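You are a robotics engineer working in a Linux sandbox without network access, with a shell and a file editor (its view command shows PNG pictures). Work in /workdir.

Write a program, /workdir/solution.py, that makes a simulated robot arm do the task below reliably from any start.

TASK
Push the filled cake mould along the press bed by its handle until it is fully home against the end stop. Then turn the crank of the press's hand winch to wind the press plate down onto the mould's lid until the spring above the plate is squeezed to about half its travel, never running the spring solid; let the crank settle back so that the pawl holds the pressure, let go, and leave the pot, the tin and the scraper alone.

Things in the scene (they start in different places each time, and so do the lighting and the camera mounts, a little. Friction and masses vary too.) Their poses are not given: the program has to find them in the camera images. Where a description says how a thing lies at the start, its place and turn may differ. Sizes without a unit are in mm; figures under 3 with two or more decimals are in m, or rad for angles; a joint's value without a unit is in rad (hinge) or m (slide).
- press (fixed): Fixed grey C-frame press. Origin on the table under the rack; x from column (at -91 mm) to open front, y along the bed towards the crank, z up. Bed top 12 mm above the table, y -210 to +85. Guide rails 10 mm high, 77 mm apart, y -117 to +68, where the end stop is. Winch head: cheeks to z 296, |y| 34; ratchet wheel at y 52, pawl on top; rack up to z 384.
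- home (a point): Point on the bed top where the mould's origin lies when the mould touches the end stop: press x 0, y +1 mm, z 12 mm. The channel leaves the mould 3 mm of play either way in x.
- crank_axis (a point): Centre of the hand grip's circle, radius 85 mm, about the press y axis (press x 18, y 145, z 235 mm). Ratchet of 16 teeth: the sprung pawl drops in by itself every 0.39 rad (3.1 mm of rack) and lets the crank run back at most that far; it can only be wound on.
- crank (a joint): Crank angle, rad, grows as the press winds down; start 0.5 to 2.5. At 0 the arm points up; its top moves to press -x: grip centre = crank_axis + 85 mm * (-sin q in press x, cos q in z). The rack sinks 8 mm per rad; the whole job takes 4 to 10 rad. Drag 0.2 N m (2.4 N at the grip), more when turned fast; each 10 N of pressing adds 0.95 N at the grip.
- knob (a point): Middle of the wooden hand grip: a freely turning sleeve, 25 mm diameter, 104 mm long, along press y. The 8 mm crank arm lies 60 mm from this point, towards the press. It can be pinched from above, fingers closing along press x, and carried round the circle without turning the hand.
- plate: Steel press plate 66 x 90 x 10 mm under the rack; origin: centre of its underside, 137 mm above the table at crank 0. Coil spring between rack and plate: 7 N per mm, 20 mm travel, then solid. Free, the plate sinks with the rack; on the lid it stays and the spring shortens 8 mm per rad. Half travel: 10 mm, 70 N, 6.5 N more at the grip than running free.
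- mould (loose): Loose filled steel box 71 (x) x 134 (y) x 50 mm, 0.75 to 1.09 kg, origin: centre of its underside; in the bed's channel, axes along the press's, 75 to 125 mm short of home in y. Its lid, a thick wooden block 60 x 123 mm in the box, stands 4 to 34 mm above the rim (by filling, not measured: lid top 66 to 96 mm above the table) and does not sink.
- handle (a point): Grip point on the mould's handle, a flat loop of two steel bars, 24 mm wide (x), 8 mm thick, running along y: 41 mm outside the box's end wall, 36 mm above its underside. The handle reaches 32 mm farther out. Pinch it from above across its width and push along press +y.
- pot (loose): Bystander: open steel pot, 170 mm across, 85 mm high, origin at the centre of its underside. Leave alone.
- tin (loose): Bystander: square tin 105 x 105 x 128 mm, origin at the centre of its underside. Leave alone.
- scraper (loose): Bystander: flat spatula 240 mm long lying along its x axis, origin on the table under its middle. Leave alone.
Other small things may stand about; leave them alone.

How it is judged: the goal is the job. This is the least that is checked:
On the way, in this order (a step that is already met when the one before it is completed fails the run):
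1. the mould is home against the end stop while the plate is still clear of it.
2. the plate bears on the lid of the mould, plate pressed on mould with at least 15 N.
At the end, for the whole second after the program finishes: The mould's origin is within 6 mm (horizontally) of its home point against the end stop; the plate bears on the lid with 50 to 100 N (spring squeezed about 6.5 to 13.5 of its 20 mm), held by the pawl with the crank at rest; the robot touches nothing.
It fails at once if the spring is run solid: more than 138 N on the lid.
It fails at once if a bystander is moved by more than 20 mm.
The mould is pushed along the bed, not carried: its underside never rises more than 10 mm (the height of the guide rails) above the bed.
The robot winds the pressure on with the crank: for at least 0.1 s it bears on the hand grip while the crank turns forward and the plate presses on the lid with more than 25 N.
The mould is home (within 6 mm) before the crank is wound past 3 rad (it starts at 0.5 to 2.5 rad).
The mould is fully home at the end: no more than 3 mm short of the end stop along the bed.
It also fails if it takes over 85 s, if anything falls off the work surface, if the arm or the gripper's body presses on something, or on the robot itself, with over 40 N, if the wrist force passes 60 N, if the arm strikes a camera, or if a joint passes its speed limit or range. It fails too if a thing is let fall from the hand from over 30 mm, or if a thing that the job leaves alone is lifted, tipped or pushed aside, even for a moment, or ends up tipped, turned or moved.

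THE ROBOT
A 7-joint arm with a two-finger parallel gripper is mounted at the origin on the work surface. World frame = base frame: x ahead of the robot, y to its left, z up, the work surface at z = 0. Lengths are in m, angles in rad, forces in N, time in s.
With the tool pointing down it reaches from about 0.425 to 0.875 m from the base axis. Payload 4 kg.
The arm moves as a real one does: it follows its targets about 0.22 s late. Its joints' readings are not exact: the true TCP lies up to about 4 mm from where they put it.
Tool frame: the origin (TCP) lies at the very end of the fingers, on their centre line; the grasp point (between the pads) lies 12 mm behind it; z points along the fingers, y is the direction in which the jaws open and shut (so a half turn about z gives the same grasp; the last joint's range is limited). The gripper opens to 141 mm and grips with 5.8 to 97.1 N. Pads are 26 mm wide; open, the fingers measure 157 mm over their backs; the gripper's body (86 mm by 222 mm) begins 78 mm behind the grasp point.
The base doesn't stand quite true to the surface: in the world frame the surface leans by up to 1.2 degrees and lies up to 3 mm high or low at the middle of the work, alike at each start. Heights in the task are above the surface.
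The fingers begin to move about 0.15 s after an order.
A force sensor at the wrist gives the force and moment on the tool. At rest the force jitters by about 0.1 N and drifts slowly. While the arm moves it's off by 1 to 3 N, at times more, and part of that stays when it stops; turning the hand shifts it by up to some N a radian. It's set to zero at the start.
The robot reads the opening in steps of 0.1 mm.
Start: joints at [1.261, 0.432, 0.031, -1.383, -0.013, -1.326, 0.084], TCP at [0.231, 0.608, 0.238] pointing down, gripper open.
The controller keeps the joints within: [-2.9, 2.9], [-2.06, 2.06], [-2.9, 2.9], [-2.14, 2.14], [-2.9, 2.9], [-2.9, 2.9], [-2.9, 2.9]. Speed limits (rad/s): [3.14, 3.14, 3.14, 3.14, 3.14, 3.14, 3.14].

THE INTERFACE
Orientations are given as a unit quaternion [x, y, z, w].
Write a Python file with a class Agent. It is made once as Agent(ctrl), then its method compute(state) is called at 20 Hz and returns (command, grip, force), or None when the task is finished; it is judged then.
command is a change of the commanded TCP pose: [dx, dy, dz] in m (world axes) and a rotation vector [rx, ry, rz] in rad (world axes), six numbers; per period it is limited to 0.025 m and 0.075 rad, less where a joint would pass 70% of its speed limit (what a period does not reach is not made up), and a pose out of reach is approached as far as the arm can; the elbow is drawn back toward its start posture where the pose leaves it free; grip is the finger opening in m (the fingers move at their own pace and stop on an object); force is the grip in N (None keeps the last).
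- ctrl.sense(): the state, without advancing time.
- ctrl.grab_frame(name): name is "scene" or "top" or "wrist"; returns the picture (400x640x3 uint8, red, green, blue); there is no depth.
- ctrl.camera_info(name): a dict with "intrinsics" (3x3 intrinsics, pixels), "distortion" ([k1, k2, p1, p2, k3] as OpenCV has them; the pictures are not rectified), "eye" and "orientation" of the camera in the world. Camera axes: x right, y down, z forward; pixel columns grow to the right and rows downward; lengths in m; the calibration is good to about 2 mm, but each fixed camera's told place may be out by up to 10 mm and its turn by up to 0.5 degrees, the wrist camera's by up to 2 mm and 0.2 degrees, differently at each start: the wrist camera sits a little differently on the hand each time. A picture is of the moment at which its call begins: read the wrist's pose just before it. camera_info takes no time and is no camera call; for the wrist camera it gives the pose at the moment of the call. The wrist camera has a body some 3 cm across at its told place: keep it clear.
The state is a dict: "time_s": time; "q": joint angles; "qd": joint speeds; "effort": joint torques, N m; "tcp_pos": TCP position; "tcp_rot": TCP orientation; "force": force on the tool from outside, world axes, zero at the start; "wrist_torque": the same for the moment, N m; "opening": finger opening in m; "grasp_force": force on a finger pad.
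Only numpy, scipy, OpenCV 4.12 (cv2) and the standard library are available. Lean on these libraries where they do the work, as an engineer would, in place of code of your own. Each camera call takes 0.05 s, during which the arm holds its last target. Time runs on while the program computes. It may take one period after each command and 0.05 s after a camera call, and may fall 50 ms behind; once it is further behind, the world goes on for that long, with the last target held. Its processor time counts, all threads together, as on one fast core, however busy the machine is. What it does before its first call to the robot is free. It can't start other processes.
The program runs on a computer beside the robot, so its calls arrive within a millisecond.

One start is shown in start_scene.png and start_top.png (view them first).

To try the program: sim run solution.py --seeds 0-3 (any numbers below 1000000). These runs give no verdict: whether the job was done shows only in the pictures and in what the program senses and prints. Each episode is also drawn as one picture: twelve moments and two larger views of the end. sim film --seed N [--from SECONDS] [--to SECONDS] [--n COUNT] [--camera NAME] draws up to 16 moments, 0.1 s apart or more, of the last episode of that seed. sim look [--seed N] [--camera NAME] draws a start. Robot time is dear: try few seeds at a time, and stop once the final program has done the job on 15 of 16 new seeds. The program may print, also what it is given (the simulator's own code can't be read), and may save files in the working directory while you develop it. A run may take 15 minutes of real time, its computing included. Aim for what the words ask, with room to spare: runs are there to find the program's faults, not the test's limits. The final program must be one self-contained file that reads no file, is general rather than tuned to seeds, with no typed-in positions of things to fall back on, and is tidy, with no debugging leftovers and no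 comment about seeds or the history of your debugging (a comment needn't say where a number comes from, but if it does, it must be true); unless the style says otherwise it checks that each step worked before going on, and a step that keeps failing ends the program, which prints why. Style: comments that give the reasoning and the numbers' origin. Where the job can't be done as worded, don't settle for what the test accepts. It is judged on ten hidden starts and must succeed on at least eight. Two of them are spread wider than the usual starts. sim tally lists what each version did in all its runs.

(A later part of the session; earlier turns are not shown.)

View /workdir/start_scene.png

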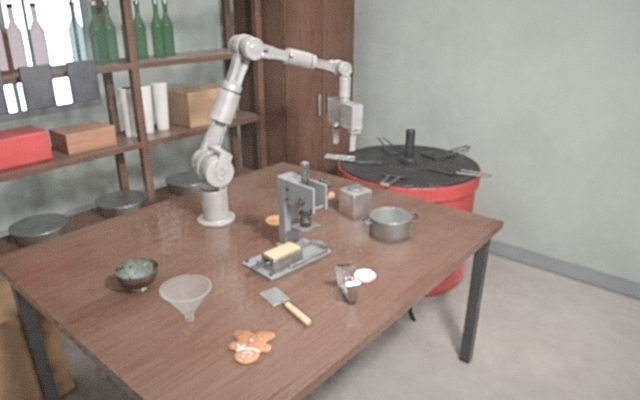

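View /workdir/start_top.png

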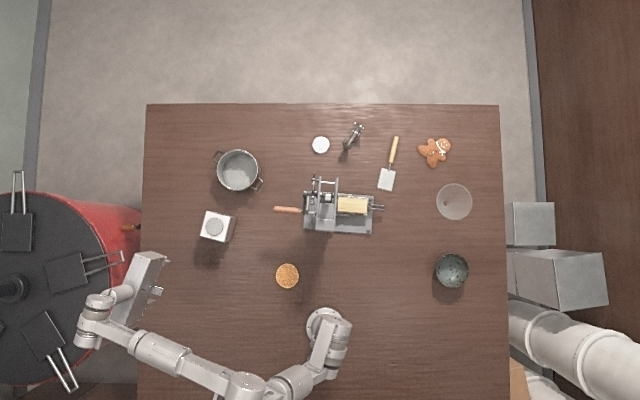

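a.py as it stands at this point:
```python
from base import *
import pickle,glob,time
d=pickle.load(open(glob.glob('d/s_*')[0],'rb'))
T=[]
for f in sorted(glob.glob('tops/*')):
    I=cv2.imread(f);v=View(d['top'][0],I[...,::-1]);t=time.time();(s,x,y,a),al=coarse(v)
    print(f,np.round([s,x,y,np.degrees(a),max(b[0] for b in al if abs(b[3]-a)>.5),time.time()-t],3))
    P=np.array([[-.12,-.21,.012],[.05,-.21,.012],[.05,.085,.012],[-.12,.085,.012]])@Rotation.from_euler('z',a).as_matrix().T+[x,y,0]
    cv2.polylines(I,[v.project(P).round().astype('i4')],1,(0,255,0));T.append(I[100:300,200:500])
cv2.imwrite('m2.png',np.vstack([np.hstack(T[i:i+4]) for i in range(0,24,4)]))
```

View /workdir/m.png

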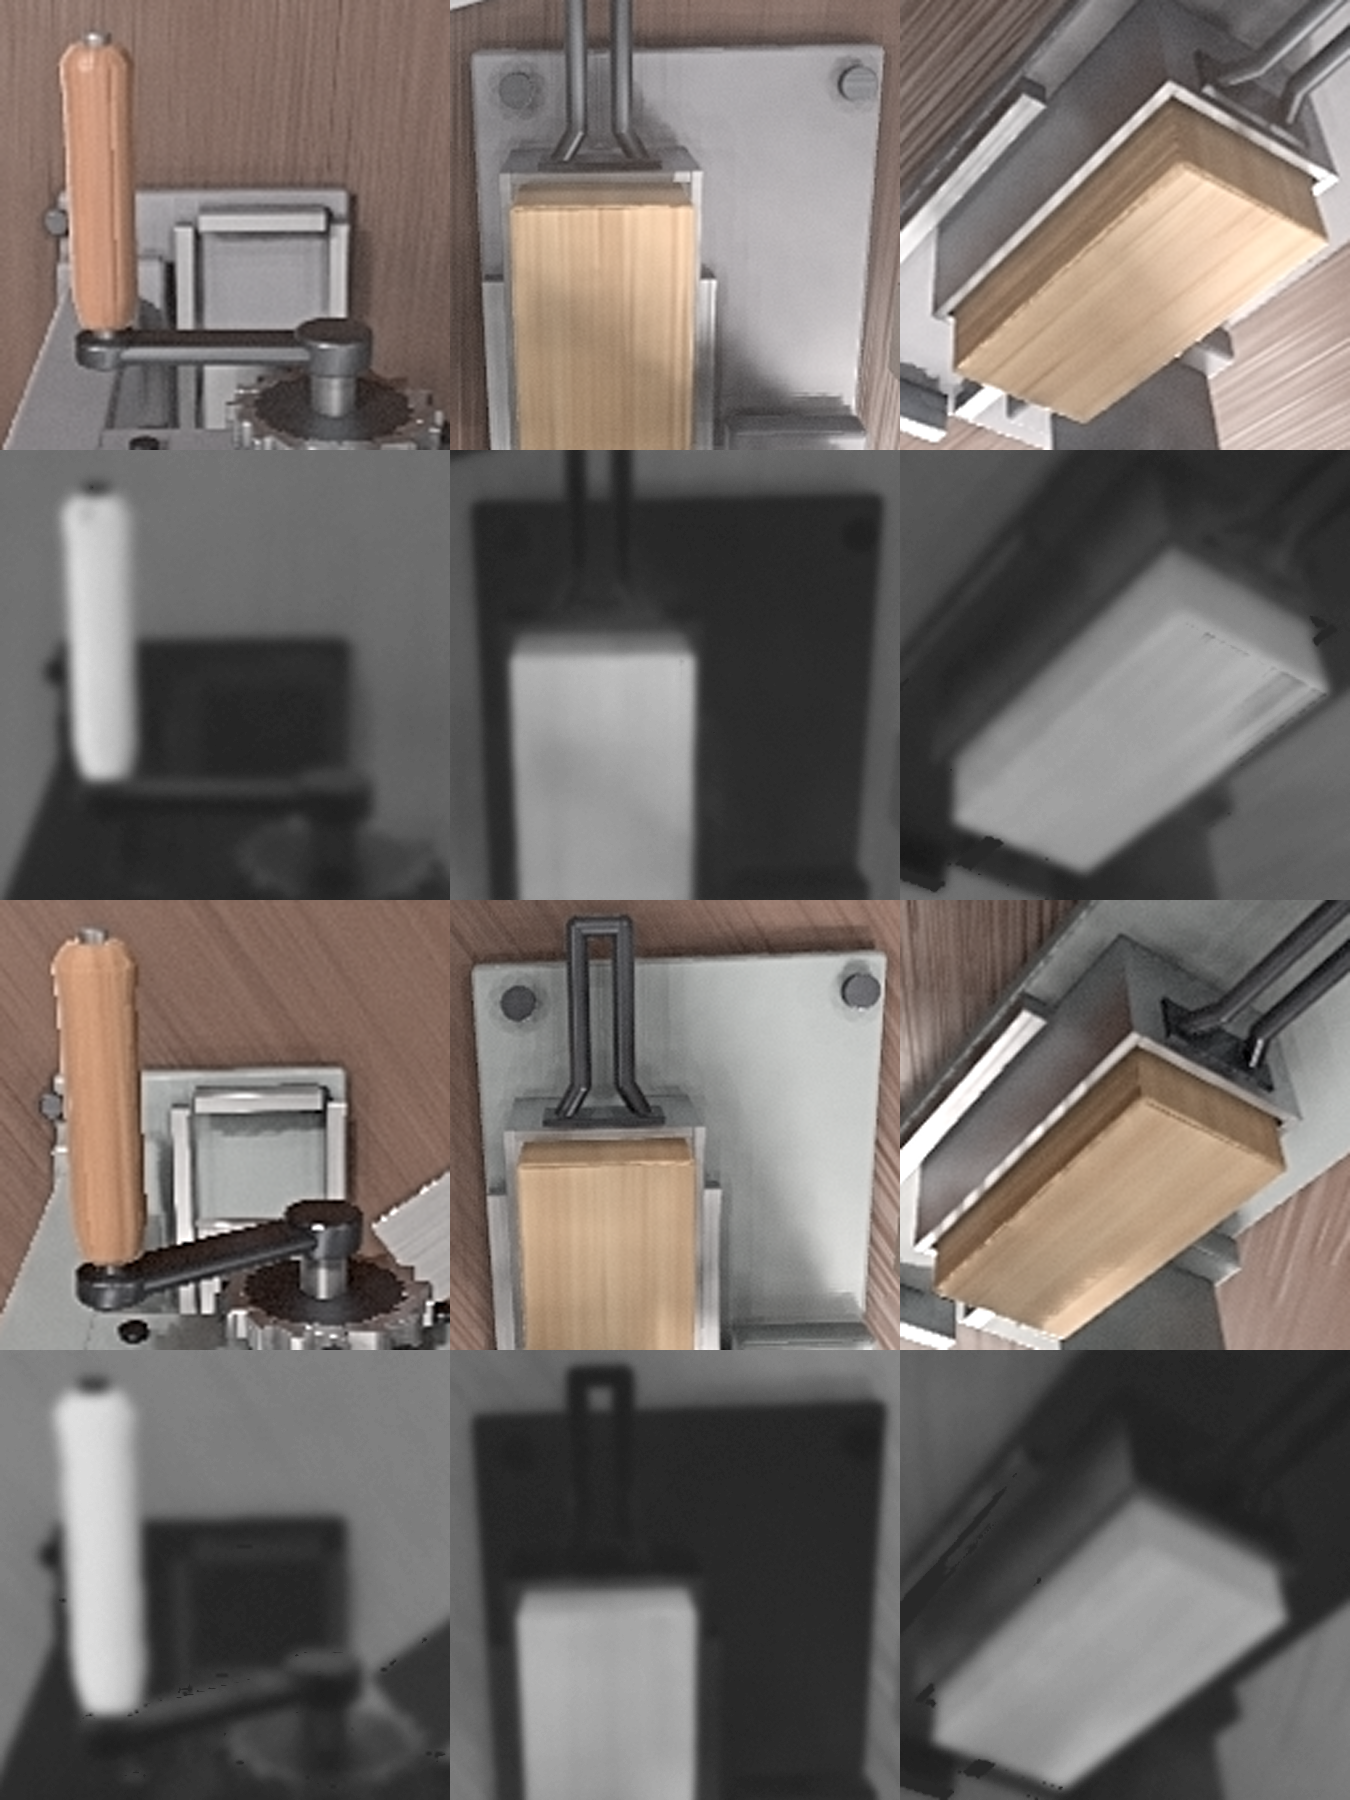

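```bash
cd /workdir; cat > vis.py <<'E'
import itertools

import cv2
import numpy as np
from scipy.optimize import least_squares
from scipy.spatial.transform import Rotation

cv2.setNumThreads(1)  # the processor time of all threads is charged

# ---- The press, in its own frame (m, rad, N). From the task text unless marked. ----
# A box is (low corner, high corner). The bed's x extent was measured in wrist pictures.
BED = np.array([[-0.120, -0.210, 0.0], [0.052, 0.085, 0.012]])
HOME_Y = 0.001
RIM_Z = 0.062                                # bed 12 + mould 50 mm
LID_HALF = np.array([0.030, 0.0615])
RIM_GAP = 0.001
HANDLE = np.array([0.0, -0.108, 0.048])      # from the mould's middle: 67 + 41 mm; 12 + 36 mm up
CRANK_AXIS = np.array([0.018, 0.145, 0.235])
CRANK_RADIUS = 0.085
KNOB_RADIUS, KNOB_HALF = 0.0125, 0.052
# Generous boxes round the column, the winch head with its ratchet and the plate with its
# spring, partly judged from pictures. They only say which outlines are out of sight.
FRAME = np.array([[[-0.128, -0.050, 0.013], [-0.052, 0.050, 0.300]],
                  [[-0.128, -0.042, 0.185], [0.085, 0.066, 0.305]],
                  [[-0.036, -0.048, 0.112], [0.036, 0.048, 0.190]]])

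# The estimate is one vector: press place, lean and yaw; mould x, y and yaw on the bed;
# height of the lid's top; crank angle.
X, Y, Z, LEAN_X, LEAN_Y, YAW, MOULD_X, MOULD_Y, MOULD_YAW, LID, CRANK = range(11)


class StepFailed(Exception):
    """A step did not work; the text says why."""


def press_rotation(est):
    return Rotation.from_euler("XYZ", est[LEAN_X:YAW + 1])


def to_world(est, points):
    return press_rotation(est).apply(points) + est[:3]


def to_press(est, points):
    return press_rotation(est).apply(points - est[:3], inverse=True)


def on_mould(est, points):
    """Press coordinates of points given about the mould's middle, z from the table."""
    return Rotation.from_euler("z", est[MOULD_YAW]).apply(points) + [est[MOULD_X], est[MOULD_Y], 0]


def crank_arm(q):
    """Unit vector from the crank's axis to the grip, in press axes."""
    return np.array([-np.sin(q), 0.0, np.cos(q)])


def knob_centre(q):
    return CRANK_AXIS + CRANK_RADIUS * crank_arm(q)


# ------------------------------------- Seeing -------------------------------------

class View:
    """A picture with its calibration, reduced to red minus blue.

    That is near zero on steel, middling on the table and high on wood, and shadows and
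    highlights change it much less than they change brightness.
    """

    def __init__(self, info, image):
        self.intrinsics, self.distortion = info["intrinsics"], info["distortion"]
        self.eye = np.array(info["eye"])
        self.axes = Rotation.from_quat(info["orientation"]).as_matrix()
        self.rgb = cv2.GaussianBlur(image.astype(np.float32), (0, 0), 0.7)
        self.warmth = self.rgb[..., 0] - self.rgb[..., 2]

    def project(self, points, error=np.zeros(6)):
        """Pixels of world points; `error` is a small shift and turn of the told camera pose."""
        local = (points - self.eye) @ self.axes
        return cv2.projectPoints(local, error[3:], error[:3], self.intrinsics, self.distortion)[0][:, 0]


def sample(image, pixels):
    return cv2.remap(image, pixels.astype(np.float32), None, cv2.INTER_LINEAR,
                     borderMode=cv2.BORDER_REPLICATE)


def find_press(view):
    """Rough (score, x, y, yaw) of the press in the top picture.

    Slides a template over a plan of the table: a grey bed, table round it, wood on it.
    """
    cell = 0.006  # about 1.5 pixels
    gx, gy = np.meshgrid(np.arange(0.1, 1.15, cell), np.arange(-0.7, 0.7, cell), indexing="ij")
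    hue = view.warmth / (view.rgb.sum(axis=2) + 15)

    def plan(z):
        points = np.column_stack([gx.ravel(), gy.ravel(), np.full(gx.size, z)])
        return sample(hue, view.project(points).reshape(*gx.shape, 2))

    # Scaled by the table's own colour and clipped, so that glare and bright props weigh little.
    at_bed, at_lid = plan(BED[1, 2]), plan(0.08)
    table = np.median(at_bed)
    at_bed, at_lid = np.clip(at_bed / table, 0, 0.8), np.clip(at_lid / table, 0, 1.2)
    u, v = np.mgrid[-47:48, -47:48] * cell

    def rectangle(yaw, x0, x1, y0, y1):
        x, y = u * np.cos(yaw) + v * np.sin(yaw), v * np.cos(yaw) - u * np.sin(yaw)
        return (x > x0) & (x < x1) & (y > y0) & (y < y1)

    def contrast(image, warm, grey):
        return cv2.filter2D(image, -1, (warm / warm.sum() - grey / grey.sum()).astype(np.float32))

    found = []
    sides = BED[:, :2].T.ravel()
    for yaw in np.radians(np.arange(-180, 180, 3)):
        bed = rectangle(yaw, *sides)
        surround = rectangle(yaw, *(sides + [-0.025, 0.025, -0.025, 0.025])) & ~bed
        bare_bed = bed & ~rectangle(yaw, -0.04, 0.06, -0.2, -0.02)
        lid = rectangle(yaw, -0.025, 0.025, -0.135, -0.07)  # wood wherever the mould starts
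        beside_lid = rectangle(yaw, -0.08, -0.045, -0.135, -0.07)
        score = contrast(at_bed, surround, bare_bed) + 0.5 * contrast(at_lid, lid, beside_lid)
        best = score.argmax()
        found.append((score.flat[best], gx.flat[best], gy.flat[best], yaw))
    return max(found)


# Each part is a mesh: vertices in the press frame, the edges that may be measured, and the
# colour step across its outline (+1: warmer inside than outside).
CORNERS = np.array(list(itertools.product((0, 1), repeat=3)))
BOX_EDGES = [(a, b) for a, b in itertools.combinations(range(8), 2) if a ^ b in (1, 2, 4)]


def bed_mesh(est, view):
    return np.where(CORNERS, BED[1], BED[0])


def lid_mesh(est, view):
    """The visible wood: from the inner edge of the mould's rim up to the lid's top."""
    top = CORNERS[:, 2:]
    xy = (2 * CORNERS[:, :2] - 1) * (LID_HALF + RIM_GAP * (1 - top))
    return on_mould(est, np.hstack([xy, np.where(top, est[LID], RIM_Z)]))


def knob_mesh(est, view):
    """The grip as a flat rectangle through its axis, facing the camera."""
    centre = knob_centre(est[CRANK])
    across = np.cross([0, 1, 0], to_press(est, view.eye) - centre)
    across *= KNOB_RADIUS / np.linalg.norm(across)
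    return np.array([centre + a * across + [0, b * KNOB_HALF, 0] for a in (-1, 1) for b in (-1, 1)])


def hidden(points, eye, boxes):
    """Which points have one of the boxes between them and the eye (slab test)."""
    ray = eye - points
    t = (boxes[:, :, None] - points) / np.where(ray == 0, 1e-9, ray)
    enter, leave = t.min(axis=1).max(axis=2), t.max(axis=1).min(axis=2)
    return ((enter < leave) & (leave > 0)).any(axis=0)


def outline(mesh, est, view):
    """Visible points of a part's outline, 5 mm apart: (vertex weights, pixels, outward normals)."""
    vertices = mesh(est, view)
    corners = view.project(to_world(est, vertices))
    hull = cv2.convexHull(corners.astype(np.float32), returnPoints=False)[:, 0]
    unit = np.eye(len(vertices))
    weights, normals = [], []
    for a, b in zip(hull, np.roll(hull, -1)):
        count = int(np.linalg.norm(vertices[b] - vertices[a]) / 0.005)
        share = np.linspace(0, 1, count + 1)[1:-1, None]  # corners are rounded: left out
        along = (corners[b] - corners[a]) / np.linalg.norm(corners[b] - corners[a])
        weights.append((1 - share) * unit[a] + share * unit[b])
        normals.append(np.tile([along[1], -along[0]], (len(share), 1)))
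    weights, normals = np.vstack(weights), np.vstack(normals)
    points = weights @ vertices
    pixels = view.project(to_world(est, points))

    # In the wrist picture the gripper covers the rows below 290, the open fingers the
    # corners below row 225.
    col, row = pixels.T
    seen = (col > 5) & (col < 635) & (row > 5) & (row < np.where((col > 220) & (col < 455), 303, 222))
    boxes = list(FRAME)
    if mesh is bed_mesh:
        boxes.append(on_mould(est, [0, 0, 0]) + [[-0.038, -0.070, 0.013], [0.038, 0.070, est[LID] + 0.002]])
        boxes.append(on_mould(est, HANDLE) + [[-0.017, -0.037, -0.006], [0.017, 0.041, 0.006]])
        boxes.append(knob_centre(est[CRANK]) + [[-0.016, -0.068, -0.016], [0.016, 0.060, 0.016]])
    seen &= ~hidden(points, to_press(est, view.eye), np.array(boxes))
    return weights[seen], pixels[seen], normals[seen]


def colour_step(mesh, view, pixels, normals, offsets):
    """The step in warmth across the outline, at each offset (pixels) along its normals."""
    def warmth(shift):
        return sample(view.warmth, pixels[:, None] + (offsets + shift)[:, None] * normals[:, None])

    step = warmth(-1.0) - warmth(1.0)
    return -step if mesh is bed_mesh else step  # wood is warmer than its background, the bed greyer


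def search(mesh, est, views, grids):
    """The estimate, over a grid of some of its entries, whose outline best meets colour steps."""
    best, best_score = est, -np.inf
    for values in itertools.product(*grids.values()):
        trial = est.copy()
        trial[list(grids)] = values
        score = 0.0
        for view in views:
            _, pixels, normals = outline(mesh, trial, view)
            if len(pixels):
                score += colour_step(mesh, view, pixels, normals, np.arange(-3.0, 4.0)).max(axis=1).sum()
        if score > best_score:
            best, best_score = trial, score
    return best


def fit(meshes, prior, sigma, views, reaches=(8, 4, 3)):
    """Fit the parts' outlines to wrist pictures.

    `sigma` maps the entries that may change to their uncertainty; `reaches` says how far
    (pixels) each round looks for an edge. Returns the estimate and, for the part that fits
    worst, the share of its outline that lies within 1.5 pixels of an edge.
    """
    free = list(sigma)
    # Each picture has a pose error of its own, since the joint readings are inexact.
    scale = np.r_[list(sigma.values()), np.tile([0.001] * 3 + [0.002] * 3, len(views))]

    def unpack(x):
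        est = prior.copy()
        est[free] += (x * scale)[:len(free)]
        return est, (x * scale)[len(free):].reshape(-1, 6)

    def match(x, reach):
        est, errors = unpack(x)
        offsets = np.arange(-reach, reach + 0.1, 0.25)
        matches = []
        for mesh, (i, view) in itertools.product(meshes, enumerate(views)):
            weights, _, normals = outline(mesh, est, view)
            if len(weights):
                pixels = view.project(to_world(est, weights @ mesh(est, view)), errors[i])
                step = colour_step(mesh, view, pixels, normals, offsets)
                offset = offsets[step.argmax(axis=1)]
                good = (step.max(axis=1) > 3) & (np.abs(offset) < reach)  # a true peak, above the noise
                matches.append((mesh, i, weights, pixels + offset[:, None] * normals, normals, good))
        return matches

    def misses(x, matches):
        est, errors = unpack(x)
        return [((views[i].project(to_world(est, weights @ mesh(est, views[i])), errors[i]) - edges)
                 * normals).sum(axis=1) * good for mesh, i, weights, edges, normals, good in matches]

    def residuals(x, matches):
        # Cauchy loss on the edges alone: the priors stay Gaussian.
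        miss = np.concatenate([[], *misses(x, matches)])
        return np.r_[np.sign(miss) * np.sqrt(np.log1p(miss ** 2)), x]

    x = np.zeros(len(scale))
    for reach in reaches:
        matches = match(x, reach)
        x = least_squares(residuals, x, args=(matches,), method="lm", ftol=1e-2).x
    close = {mesh: [] for mesh in meshes}
    for (mesh, *_, good), miss in zip(matches, misses(x, matches)):
        close[mesh].extend(good & (np.abs(miss) < 1.5))
    fit.dbg = (unpack(x), matches, misses(x, matches), (residuals(x, matches)**2).sum())  #DBG
    return unpack(x)[0], min(np.mean(c) if c else 0.0 for c in close.values())
E
cat > dbg.py <<'E'
import numpy as np,cv2
np.set_printoptions(precision=4,suppress=True,linewidth=200)
def draw(V,views,S=3):
    (est,err),M,miss,_=V.fit.dbg;out=[]
    for k,v in enumerate(views):
        I=cv2.resize(v.rgb[...,::-1].astype('u1'),None,fx=S,fy=S,interpolation=cv2.INTER_CUBIC)
        pt=lambda p,c:cv2.circle(I,tuple(((p+.5)*S-.5).round().astype(int)),1,c,-1)
        for (m,i,w,e,n,g),r in zip(M,miss):
            if i==k:
                for p,gg,rr in zip(v.project(V.to_world(est,w@m(est,v)),err[i]),g,r): pt(p,(0,255,0) if gg and abs(rr)<1 else (0,0,255))
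        P=[[x,y,.022] for x in(-.0385,.0385) for y in np.linspace(-.117,.068,20)]+[[x,y,.296] for y in(-.034,.034) for x in np.linspace(-.11,.06,20)]+[[.018,y,.235] for y in np.linspace(.052,.089,8)]
        P+=list(V.on_mould(est,V.HANDLE+np.array([[x,y,0] for x in(-.012,.012) for y in(-.032,-.016,0,.016)])))
        for p in v.project(V.to_world(est,np.array(P)),err[k]):
            if np.abs(p).max()<2000: pt(p,(255,255,0))
        out.append(I[60*S:310*S,220*S:500*S])
    return out
E
cat > a.py <<'E'
import vis as V,pickle,glob,time
from vis import *
from dbg import *
O=[]
for f in sorted(glob.glob('d/v_*')):
    d=pickle.load(open(f,'rb'));W=[View(*w) for w in d['w']]
    t=time.time();s,x,y,a=find_press(View(*d['top']));print(s,time.time()-t)
    e=np.array([x,y,0,0,0,a,0,-.1,0,.08,1.5])
    PS={X:.02,Y:.02,Z:.005,LEAN_X:.015,LEAN_Y:.015,YAW:.05}
    MS={MOULD_X:.003,MOULD_Y:.02,MOULD_YAW:.03,LID:.02}
    e,q=fit([bed_mesh],e,PS,[W[4]],(24,12,4));print(e,q,time.time()-t)
    e=search(lid_mesh,e,[W[4],W[7]],{MOULD_Y:np.arange(-.14,-.05,.005),LID:np.arange(.066,.1,.006)});print(e,time.time()-t)
    for ids in([3,4,5],[4,6],[4,7],[4,5,6,7],[4,5,7]):
        t=time.time();e1,q=fit([bed_mesh,lid_mesh],e,PS|MS,[W[i] for i in ids]);print(ids,e1,q,fit.dbg[-1],time.time()-t)
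    o=draw(V,[W[i] for i in ids])
    e2=search(knob_mesh,e1,W[:2],{CRANK:np.arange(0,3,.04)})
    e2,q=fit([bed_mesh,knob_mesh],e2,{X:.003,Y:.003,Z:.003,LEAN_X:.005,LEAN_Y:.005,YAW:.005,CRANK:.2},W[:2]);print(e2,q)
    o+=draw(V,W[:2])[1:];O+=[np.hstack(o[:2]),np.hstack(o[2:])]
    for idx in((0,0),(1,0)):
        b=BED[idx];r=[]
        for dx in np.arange(-4,5)*.001:
            BED[idx]=b+dx;e3,_=fit([bed_mesh,lid_mesh],e1,PS|MS|{MOULD_X:1e-5},W[3:8],(5,4));r.append(fit.dbg[-1])
        BED[idx]=b;print(idx,np.round(r))
cv2.imwrite('m.png',np.vstack(O[:2]));cv2.imwrite('m2.png',np.vstack(O[2:]))
E
OMP_NUM_THREADS=1 python3 a.py
```

View /workdir/m.png

```text
1.210636 1.169726848602295
[ 0.5568 -0.0756 -0.0131  0.0152 -0.0052  0.0678  0.     -0.1     0.      0.08    1.5   ] 1.0 1.2135376930236816
[ 0.5568 -0.0756 -0.0131  0.0152 -0.0052  0.0678  0.     -0.095   0.      0.096   1.5   ] 1.394660234451294
[3, 4, 5] [ 0.5561 -0.0752 -0.0124  0.016  -0.014   0.0681  0.0001 -0.0963  0.0017  0.1021  1.5   ] 0.9301075268817204 94.8794431174408 0.2920815944671631
[4, 6] [ 0.5563 -0.0758 -0.0124 -0.0091 -0.0058  0.0669 -0.0009 -0.0972  0.0015  0.0968  1.5   ] 0.8896551724137931 78.2654215427311 0.15656423568725586
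[4, 7] [ 0.5524 -0.0768 -0.0091  0.0077 -0.0336  0.0638  0.0021 -0.0961  0.0013  0.0914  1.5   ] 0.7601809954751131 108.47969627784886 0.18476557731628418
[4, 5, 6, 7] [ 0.5543 -0.0766 -0.008   0.0022 -0.0449  0.0656  0.003  -0.096   0.0017  0.0919  1.5   ] 0.8024691358024691 236.8171886456989 0.5030810832977295
[4, 5, 7] [ 0.5538 -0.0767 -0.0079  0.0046 -0.0659  0.0658  0.0047 -0.0959  0.0067  0.0923  1.5   ] 0.7942122186495176 170.12341591317255 0.35535478591918945
[ 0.5542 -0.0818 -0.0059  0.0095 -0.0531  0.0721  0.0047 -0.0959  0.0067  0.0923  1.9007] 0.7717391304347826
(0, 0) [331. 393. 354. 329. 290. 253. 228. 206. 206.]
(1, 0) [279. 227. 242. 265. 290. 328. 382. 441. 476.]
1.1425797 1.0826292037963867
[ 0.5857 -0.1692 -0.0121  0.0105 -0.0141 -0.5871  0.     -0.1     0.      0.08    1.5   ] 1.0 1.1183712482452393
[ 0.5857 -0.1692 -0.0121  0.0105 -0.0141 -0.5871  0.     -0.09    0.      0.096   1.5   ] 1.272184133529663
[3, 4, 5] [ 0.5856 -0.1684 -0.0129  0.0113 -0.0098 -0.5867 -0.001  -0.0841 -0.0018  0.096   1.5   ] 0.9932432432432432 65.25387893044746 0.2768981456756592
[4, 6] [ 0.5847 -0.1705 -0.0113  0.0032 -0.005  -0.5888 -0.0011 -0.0845 -0.0019  0.0939  1.5   ] 0.8247422680412371 54.815076741656625 0.17242836952209473
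[4, 7] [ 0.5828 -0.1652 -0.0086 -0.0143 -0.0304 -0.5904  0.0022 -0.0856 -0.0042  0.0854  1.5   ] 0.9304347826086956 106.4730755520657 0.20145034790039062
[4, 5, 6, 7] [ 0.5844 -0.1666 -0.0068 -0.0211 -0.0457 -0.5904  0.0034 -0.0857 -0.0034  0.0863  1.5   ] 0.8461538461538461 196.43105095442436 0.5191788673400879
[4, 5, 7] [ 0.5838 -0.1662 -0.0088 -0.0172 -0.0326 -0.589   0.0024 -0.0858 -0.006   0.0855  1.5   ] 0.9435736677115988 141.1514601005784 0.30501508712768555
[ 0.5812 -0.1763 -0.0105 -0.0157 -0.019  -0.5878  0.0024 -0.0858 -0.006   0.0855  1.0336] 0.927710843373494
(0, 0) [251. 291. 256. 303. 269. 237. 220. 159. 150.]
(1, 0) [228. 211. 231. 233. 269. 292. 320. 293. 322.]
```

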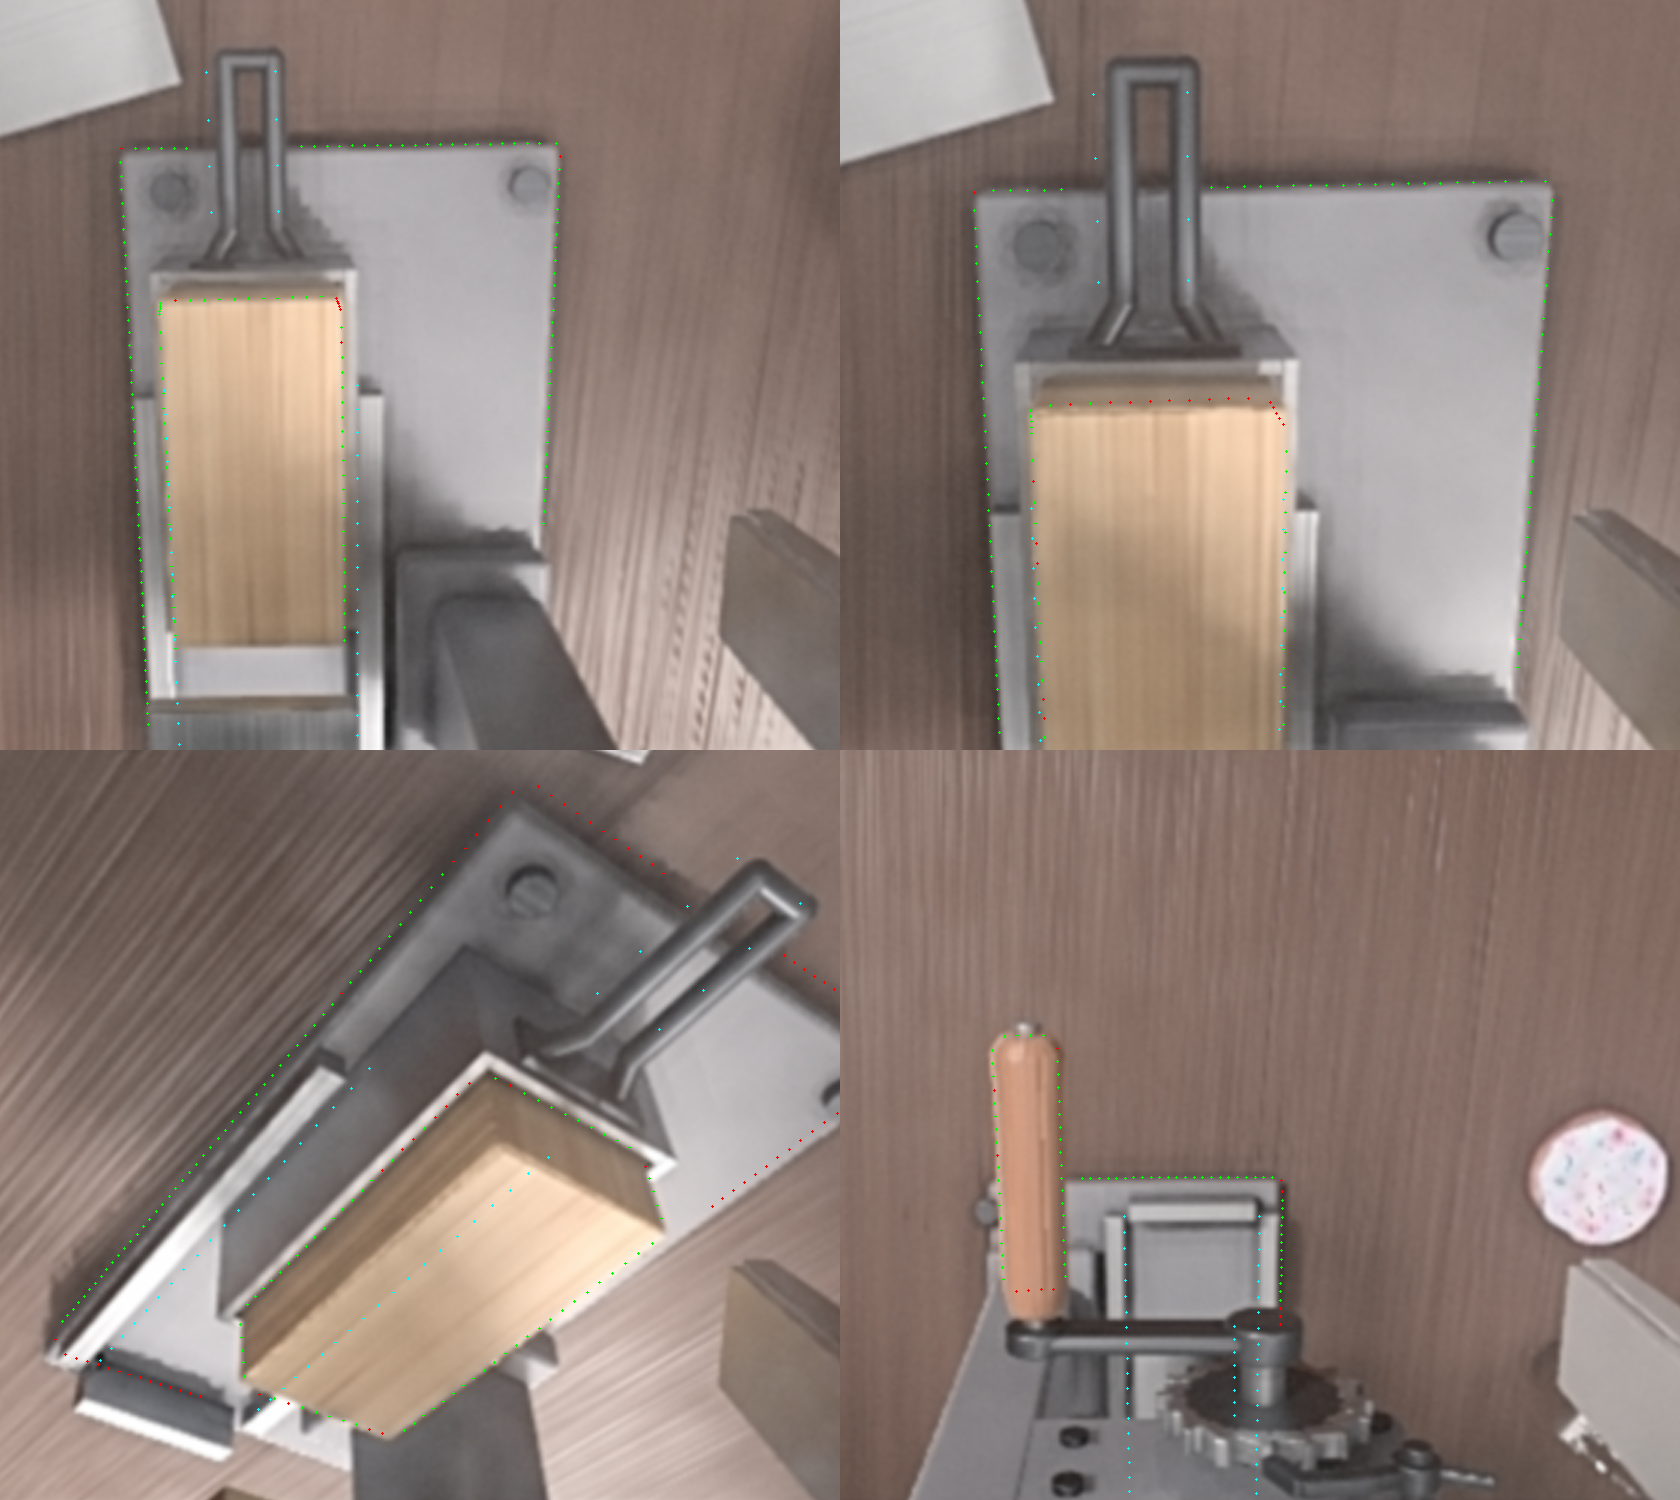

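```bash
cd /workdir; cat > b.py <<'E'
import vis as V,pickle,glob,time
from vis import *
from dbg import *
for f in sorted(glob.glob('d/v_*')):
    d=pickle.load(open(f,'rb'));W=[View(*w) for w in d['w']];x,y,a=d['c']
    PS={X:.02,Y:.02,Z:.02,LEAN_X:.03,LEAN_Y:.03,YAW:.05}
    for zb in(0,.006,.0119):
      for w in (.162,.164,.166,.168,.170):
        BED[0,2]=zb;BED[1,0]=.05;BED[0,0]=.05-w
        e=np.array([x,y,0,0,0,a,0,-.09,0,.09,1.5])
        e,q=fit([bed_mesh],e,PS,[W[4]],(24,12,4))
        e,q=fit([bed_mesh],e,PS,W[:8],(10,6,4));print(zb,w,e[:6],round(q,2),round(fit.dbg[-1]))
E
OMP_NUM_THREADS=1 python3 b.py;  python3 -c "
import pickle,glob,cv2,numpy as np
rows=[]
for f in sorted(glob.glob('d/v_*')):
  W=pickle.load(open(f,'rb'))['w']
  A=[cv2.resize(W[i][1][50:310,240:530,::-1],None,fx=3,fy=3,interpolation=cv2.INTER_CUBIC) for i in (6,7)]
  rows+=[np.hstack(A)]
cv2.imwrite('m.png',np.vstack(rows))"
```

View /workdir/m.png

```text
0 0.162 [ 0.5544 -0.0759  0.0085  0.0011 -0.0104  0.0672] 0.9 128
0 0.164 [ 0.5546 -0.0758  0.0046 -0.0006 -0.0151  0.0674] 0.92 92
0 0.166 [ 0.5548 -0.0769  0.0012  0.0029 -0.0192  0.0675] 0.92 123
0 0.168 [ 0.5551 -0.0769 -0.0019  0.0034 -0.0314  0.0675] 0.92 151
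0 0.17 [ 0.5554 -0.0768 -0.0046  0.007  -0.0392  0.0671] 0.92 204
0.006 0.162 [ 0.5548 -0.076   0.006  -0.0067  0.0105  0.0683] 0.91 98
0.006 0.164 [ 0.5551 -0.0763  0.0032 -0.0022  0.004   0.0675] 0.92 71
0.006 0.166 [ 0.5555 -0.0764  0.0002 -0.0004 -0.0054  0.0673] 0.92 74
0.006 0.168 [ 0.5558 -0.0775 -0.003   0.0034 -0.0115  0.0675] 0.92 121
0.006 0.17 [ 0.556  -0.0773 -0.0061  0.0058 -0.0189  0.0674] 0.92 165
0.0119 0.162 [ 0.5553 -0.076   0.0053 -0.0068  0.0261  0.0681] 0.89 143
0.0119 0.164 [ 0.5556 -0.0762  0.0023 -0.004   0.019   0.0678] 0.9 100
0.0119 0.166 [ 0.556  -0.0766 -0.0006  0.0006  0.0125  0.0668] 0.9 96
0.0119 0.168 [ 0.5561 -0.0768 -0.005  -0.0024  0.0088  0.0674] 0.9 103
0.0119 0.17 [ 0.5564 -0.0766 -0.008   0.0006  0.0035  0.0673] 0.9 155
0 0.162 [ 0.5843 -0.169   0.0098 -0.0035 -0.0151 -0.5885] 0.96 130
0 0.164 [ 0.5845 -0.1689  0.0052 -0.0087 -0.0145 -0.5885] 0.96 120
0 0.166 [ 0.5848 -0.1689  0.0018 -0.0103 -0.0191 -0.5888] 0.97 142
0 0.168 [ 0.5851 -0.1689 -0.0013 -0.0118 -0.0256 -0.5894] 0.97 185
0 0.17 [ 0.5842 -0.1705 -0.0044 -0.0187 -0.0348 -0.5884] 0.93 212
0.006 0.162 [ 0.5839 -0.1699  0.0064 -0.0026  0.0078 -0.5857] 0.97 139
0.006 0.164 [ 0.5844 -0.1699  0.0037 -0.0018  0.0007 -0.5873] 0.97 107
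0.006 0.166 [ 0.5848 -0.1699  0.001  -0.0046 -0.0078 -0.588 ] 0.97 100
0.006 0.168 [ 0.5852 -0.1699 -0.0021 -0.0055 -0.0142 -0.5886] 0.97 122
0.006 0.17 [ 0.5855 -0.1699 -0.0049 -0.0085 -0.0229 -0.5889] 0.97 177
0.0119 0.162 [ 0.5838 -0.1684  0.0094 -0.0051 -0.0227 -0.588 ] 0.89 232
0.0119 0.164 [ 0.5844 -0.1709  0.003   0.0079  0.0131 -0.5867] 0.96 152
0.0119 0.166 [ 0.5848 -0.1708  0.0002  0.0058  0.0044 -0.5873] 0.96 126
0.0119 0.168 [ 0.5851 -0.1709 -0.0033  0.002  -0.0011 -0.5874] 0.97 130
0.0119 0.17 [ 0.5853 -0.1708 -0.0077 -0.0046 -0.0017 -0.5872] 0.96 163
```

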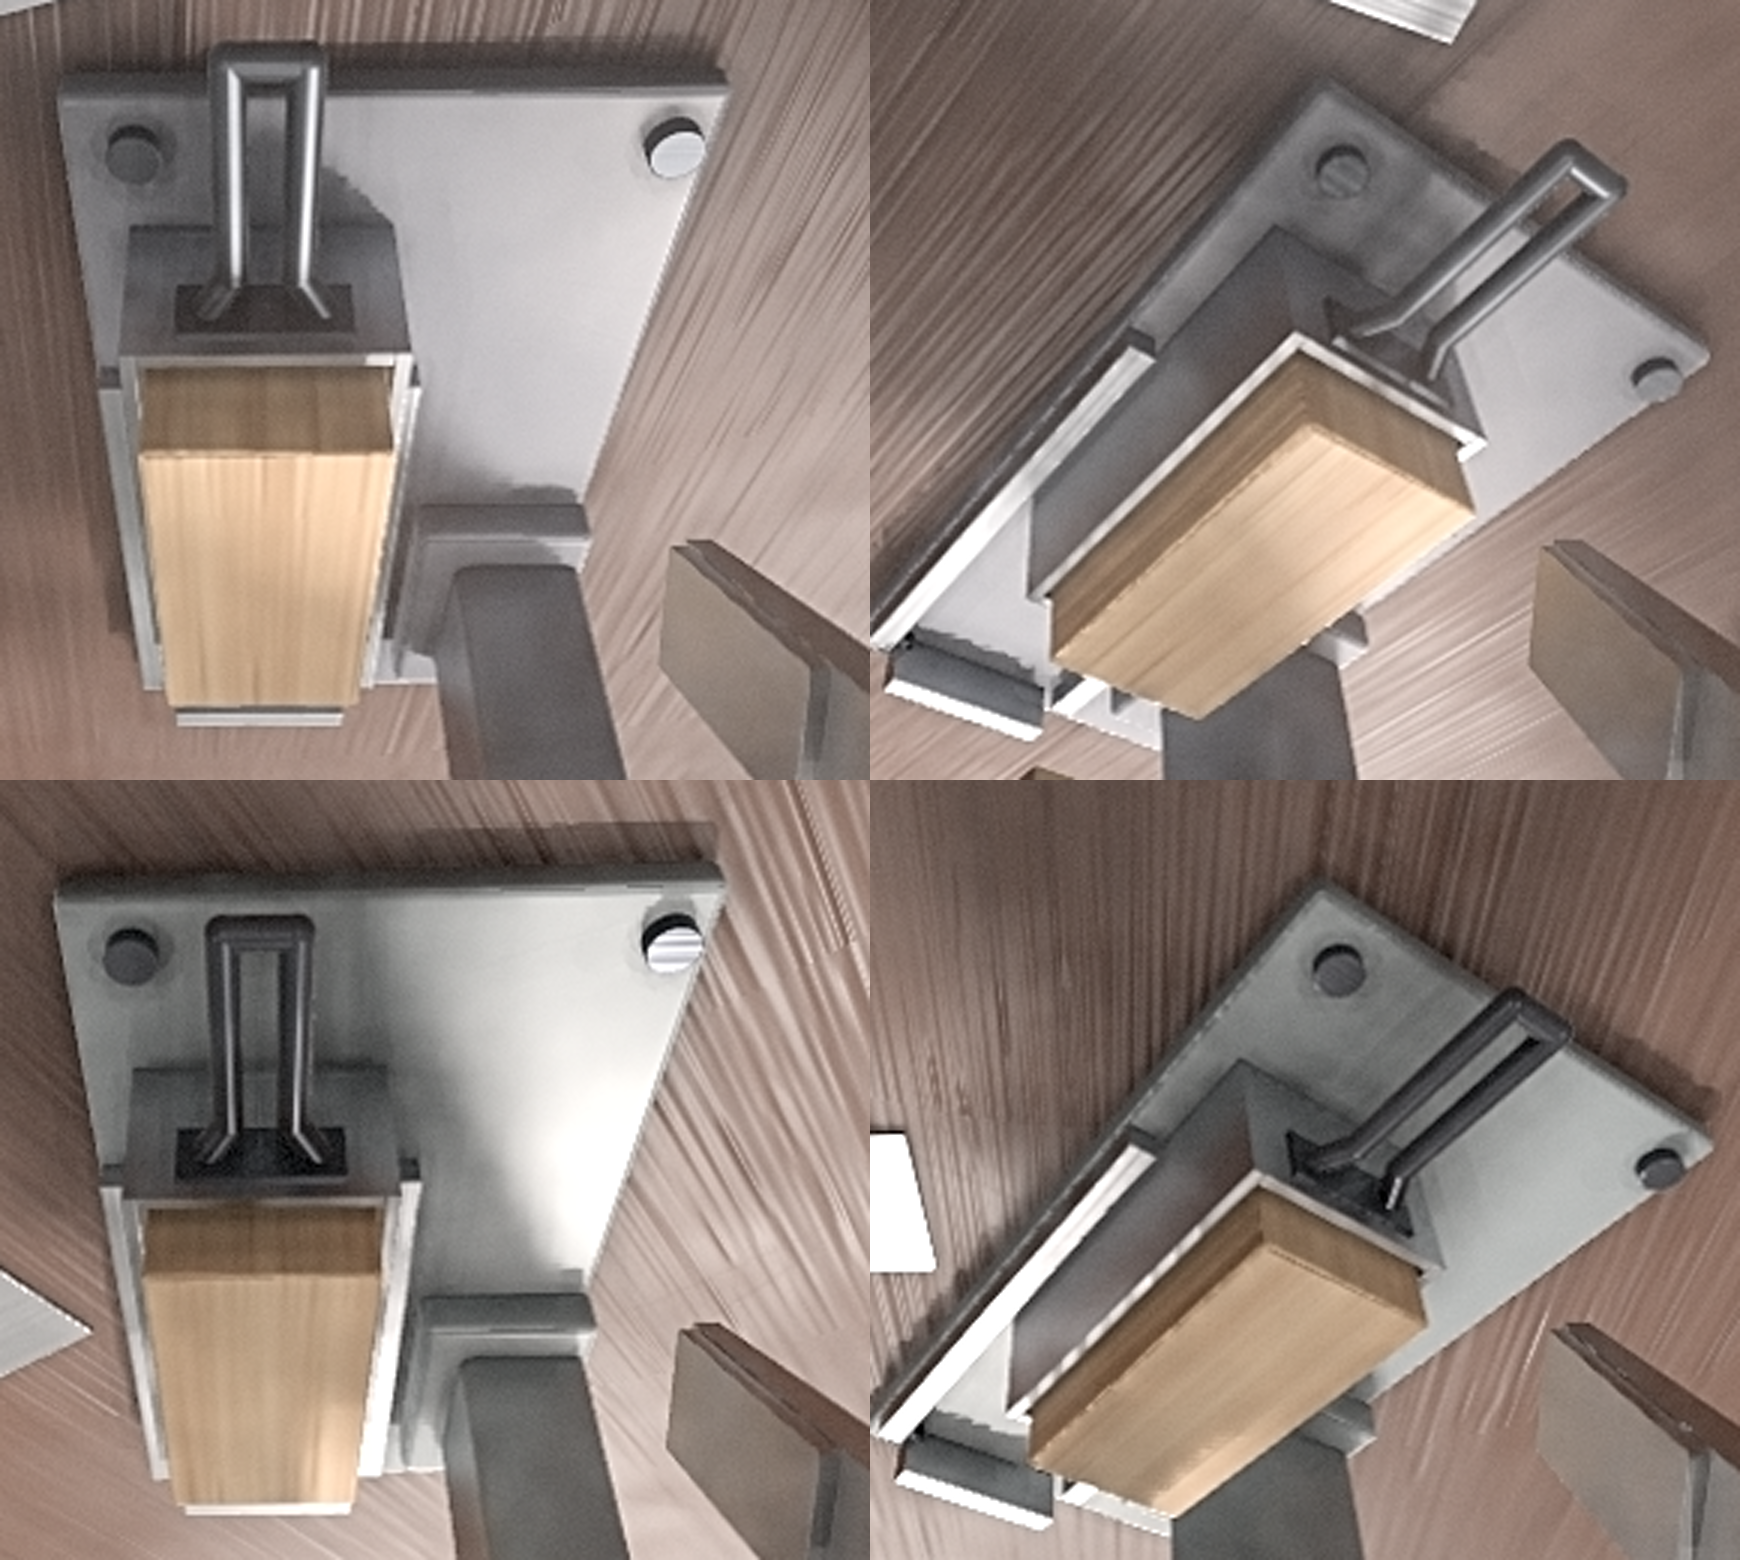

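```bash
cd /workdir; python3 - <<'E'
s=open('vis.py').read()
s=s.replace("[[-0.120, -0.210, 0.0], [0.052,","[[-0.115, -0.210, 0.0], [0.050,")
s=s.replace('''        self.rgb = cv2.GaussianBlur(image.astype(np.float32), (0, 0), 0.7)
        self.warmth = self.rgb[..., 0] - self.rgb[..., 2]
''','''        rgb = image.astype(np.float32)
        self.rgb = rgb  #DBG
        self.brightness = cv2.GaussianBlur(rgb.mean(axis=2), (0, 0), 0.6)
        # The cameras blur colour more than brightness, so the divisor is blurred to match.
        self.warmth = (cv2.GaussianBlur(rgb[..., 0] - rgb[..., 2], (0, 0), 0.6)
                       / (cv2.GaussianBlur(self.brightness, (0, 0), 1.4) + 5))
''')
s=s.replace('''    hue = view.warmth / (view.rgb.sum(axis=2) + 15)
''','').replace("sample(hue,","sample(view.warmth,")
a=s.index("def colour_step");b=s.index("def search")
s=s[:a]+'''def step_across(image, pixels, normals, offsets, half_width):
    """Inside minus outside value across an outline, at each offset (pixels) along its normals."""
    inside, outside = (sample(image, pixels[:, None] + (offsets + shift)[:, None] * normals[:, None])
                       for shift in (-half_width, half_width))
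    return inside - outside


def colour_step(mesh, view, pixels, normals, offsets):
    """Step in warmth, positive where it suits the part: wood is warmer than its background, the bed greyer."""
    step = step_across(view.warmth, pixels, normals, offsets, 1.0)
    return -step if mesh is bed_mesh else step


'''+s[b:]
s=s.replace('''                offset = offsets[step.argmax(axis=1)]
                good = (step.max(axis=1) > 3)''','''                # Colour says which edge it is; brightness, which is sharper, says just where.
                sharp = np.abs(step_across(view.brightness, pixels, normals, offsets, 0.6))
                offset = offsets[(step * (sharp + 5)).argmax(axis=1)]
                good = (step.max(axis=1) > 0.02)''')
s=s.replace("RIM_GAP = 0.001","RIM_GAP = 0.0015").replace("BOX_EDGES = [(a, b) for a, b in itertools.combinations(range(8), 2) if a ^ b in (1, 2, 4)]\n","")
s=s.replace('''    boxes = list(FRAME)
''','''    if mesh is lid_mesh and view.axes[2, 2] < -0.9:
        # Seen from above, the lid's sides mirror the steel rim: only its top edges are true.
        seen &= points[:, 2] > est[LID] - 1e-6
    boxes = list(FRAME)
''')
open('vis.py','w').write(s)
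s=open('a.py').read()
s=s.replace("[4,5,7])","[4,6,7])")
open('a.py','w').write(s)
E
OMP_NUM_THREADS=1 python3 a.py
```

View /workdir/m.png

```text
1.200318 1.0557711124420166
[ 0.5562 -0.0756  0.0011 -0.0061 -0.      0.0669  0.     -0.1     0.      0.08    1.5   ] 0.9897959183673469 1.0970771312713623
[ 0.5562 -0.0756  0.0011 -0.0061 -0.      0.0669  0.     -0.105   0.      0.09    1.5   ] 1.265334129333496
[3, 4, 5] [ 0.5561 -0.0754  0.0006 -0.0088 -0.0064  0.0674 -0.0006 -0.1047 -0.0022  0.0883  1.5   ] 0.9 47.45589471832362 0.20615553855895996
[4, 6] [ 0.5561 -0.0746  0.0012 -0.0033 -0.0042  0.0677 -0.001  -0.1044 -0.0033  0.0887  1.5   ] 0.9454545454545454 40.50050468103501 0.16581416130065918
[4, 7] [ 0.5531 -0.0745 -0.0003  0.0011 -0.0099  0.0659  0.0007 -0.1035 -0.0013  0.0887  1.5   ] 0.7889908256880734 123.612324088844 0.194413423538208
[4, 5, 6, 7] [ 0.5548 -0.0746  0.0006 -0.0019 -0.0078  0.0685 -0.0003 -0.104  -0.0043  0.0884  1.5   ] 0.8475452196382429 169.27977006938895 0.32640814781188965
[4, 6, 7] [ 0.5542 -0.0742  0.0003 -0.0013 -0.0054  0.0693 -0.0004 -0.1039 -0.0045  0.0885  1.5   ] 0.8181818181818182 146.74883705444722 0.2384653091430664
[ 0.5534 -0.0793  0.0029 -0.0003 -0.0043  0.0695 -0.0004 -0.1039 -0.0045  0.0885  1.6293] 0.8804347826086957
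(0, 0) [287. 246. 218. 210. 207. 221. 246. 258. 285.]
(1, 0) [249. 266. 250. 231. 207. 213. 224. 265. 326.]
1.1433487 1.0287806987762451
[ 0.5846 -0.1687  0.0016 -0.0018  0.0019 -0.5848  0.     -0.1     0.      0.08    1.5   ] 1.0 1.0687494277954102
[ 0.5846 -0.1687  0.0016 -0.0018  0.0019 -0.5848  0.     -0.09    0.      0.084   1.5   ] 1.2287452220916748
[3, 4, 5] [ 0.5847 -0.1684  0.0014 -0.0041 -0.0019 -0.5846 -0.     -0.089  -0.0083  0.0799  1.5   ] 0.8958333333333334 29.025750854656998 0.18819379806518555
[4, 6] [ 0.5855 -0.1677  0.0017 -0.0116 -0.0098 -0.5871  0.0005 -0.0898 -0.0077  0.0825  1.5   ] 0.8854166666666666 63.858586310697625 0.15191054344177246
[4, 7] [ 0.583  -0.1666  0.0008 -0.0039 -0.0071 -0.5835  0.0006 -0.0881 -0.0058  0.0827  1.5   ] 0.8638297872340426 82.14840974112457 0.14058494567871094
[4, 5, 6, 7] [ 0.5845 -0.1671  0.0011 -0.0087 -0.0089 -0.5842  0.0007 -0.0889 -0.0072  0.0823  1.5   ] 0.8814432989690721 149.10681820011905 0.3304274082183838
[4, 6, 7] [ 0.5843 -0.1666  0.0011 -0.0085 -0.009  -0.5841  0.0008 -0.0889 -0.0069  0.0825  1.5   ] 0.8699690402476781 141.50969853962494 0.21826481819152832
[ 0.5825 -0.1727  0.001  -0.0049 -0.0083 -0.5859  0.0008 -0.0889 -0.0069  0.0825  1.0453] 0.8
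(0, 0) [228. 211. 202. 189. 195. 187. 202. 224. 251.]
(1, 0) [283. 264. 229. 214. 195. 172. 203. 252. 292.]
```

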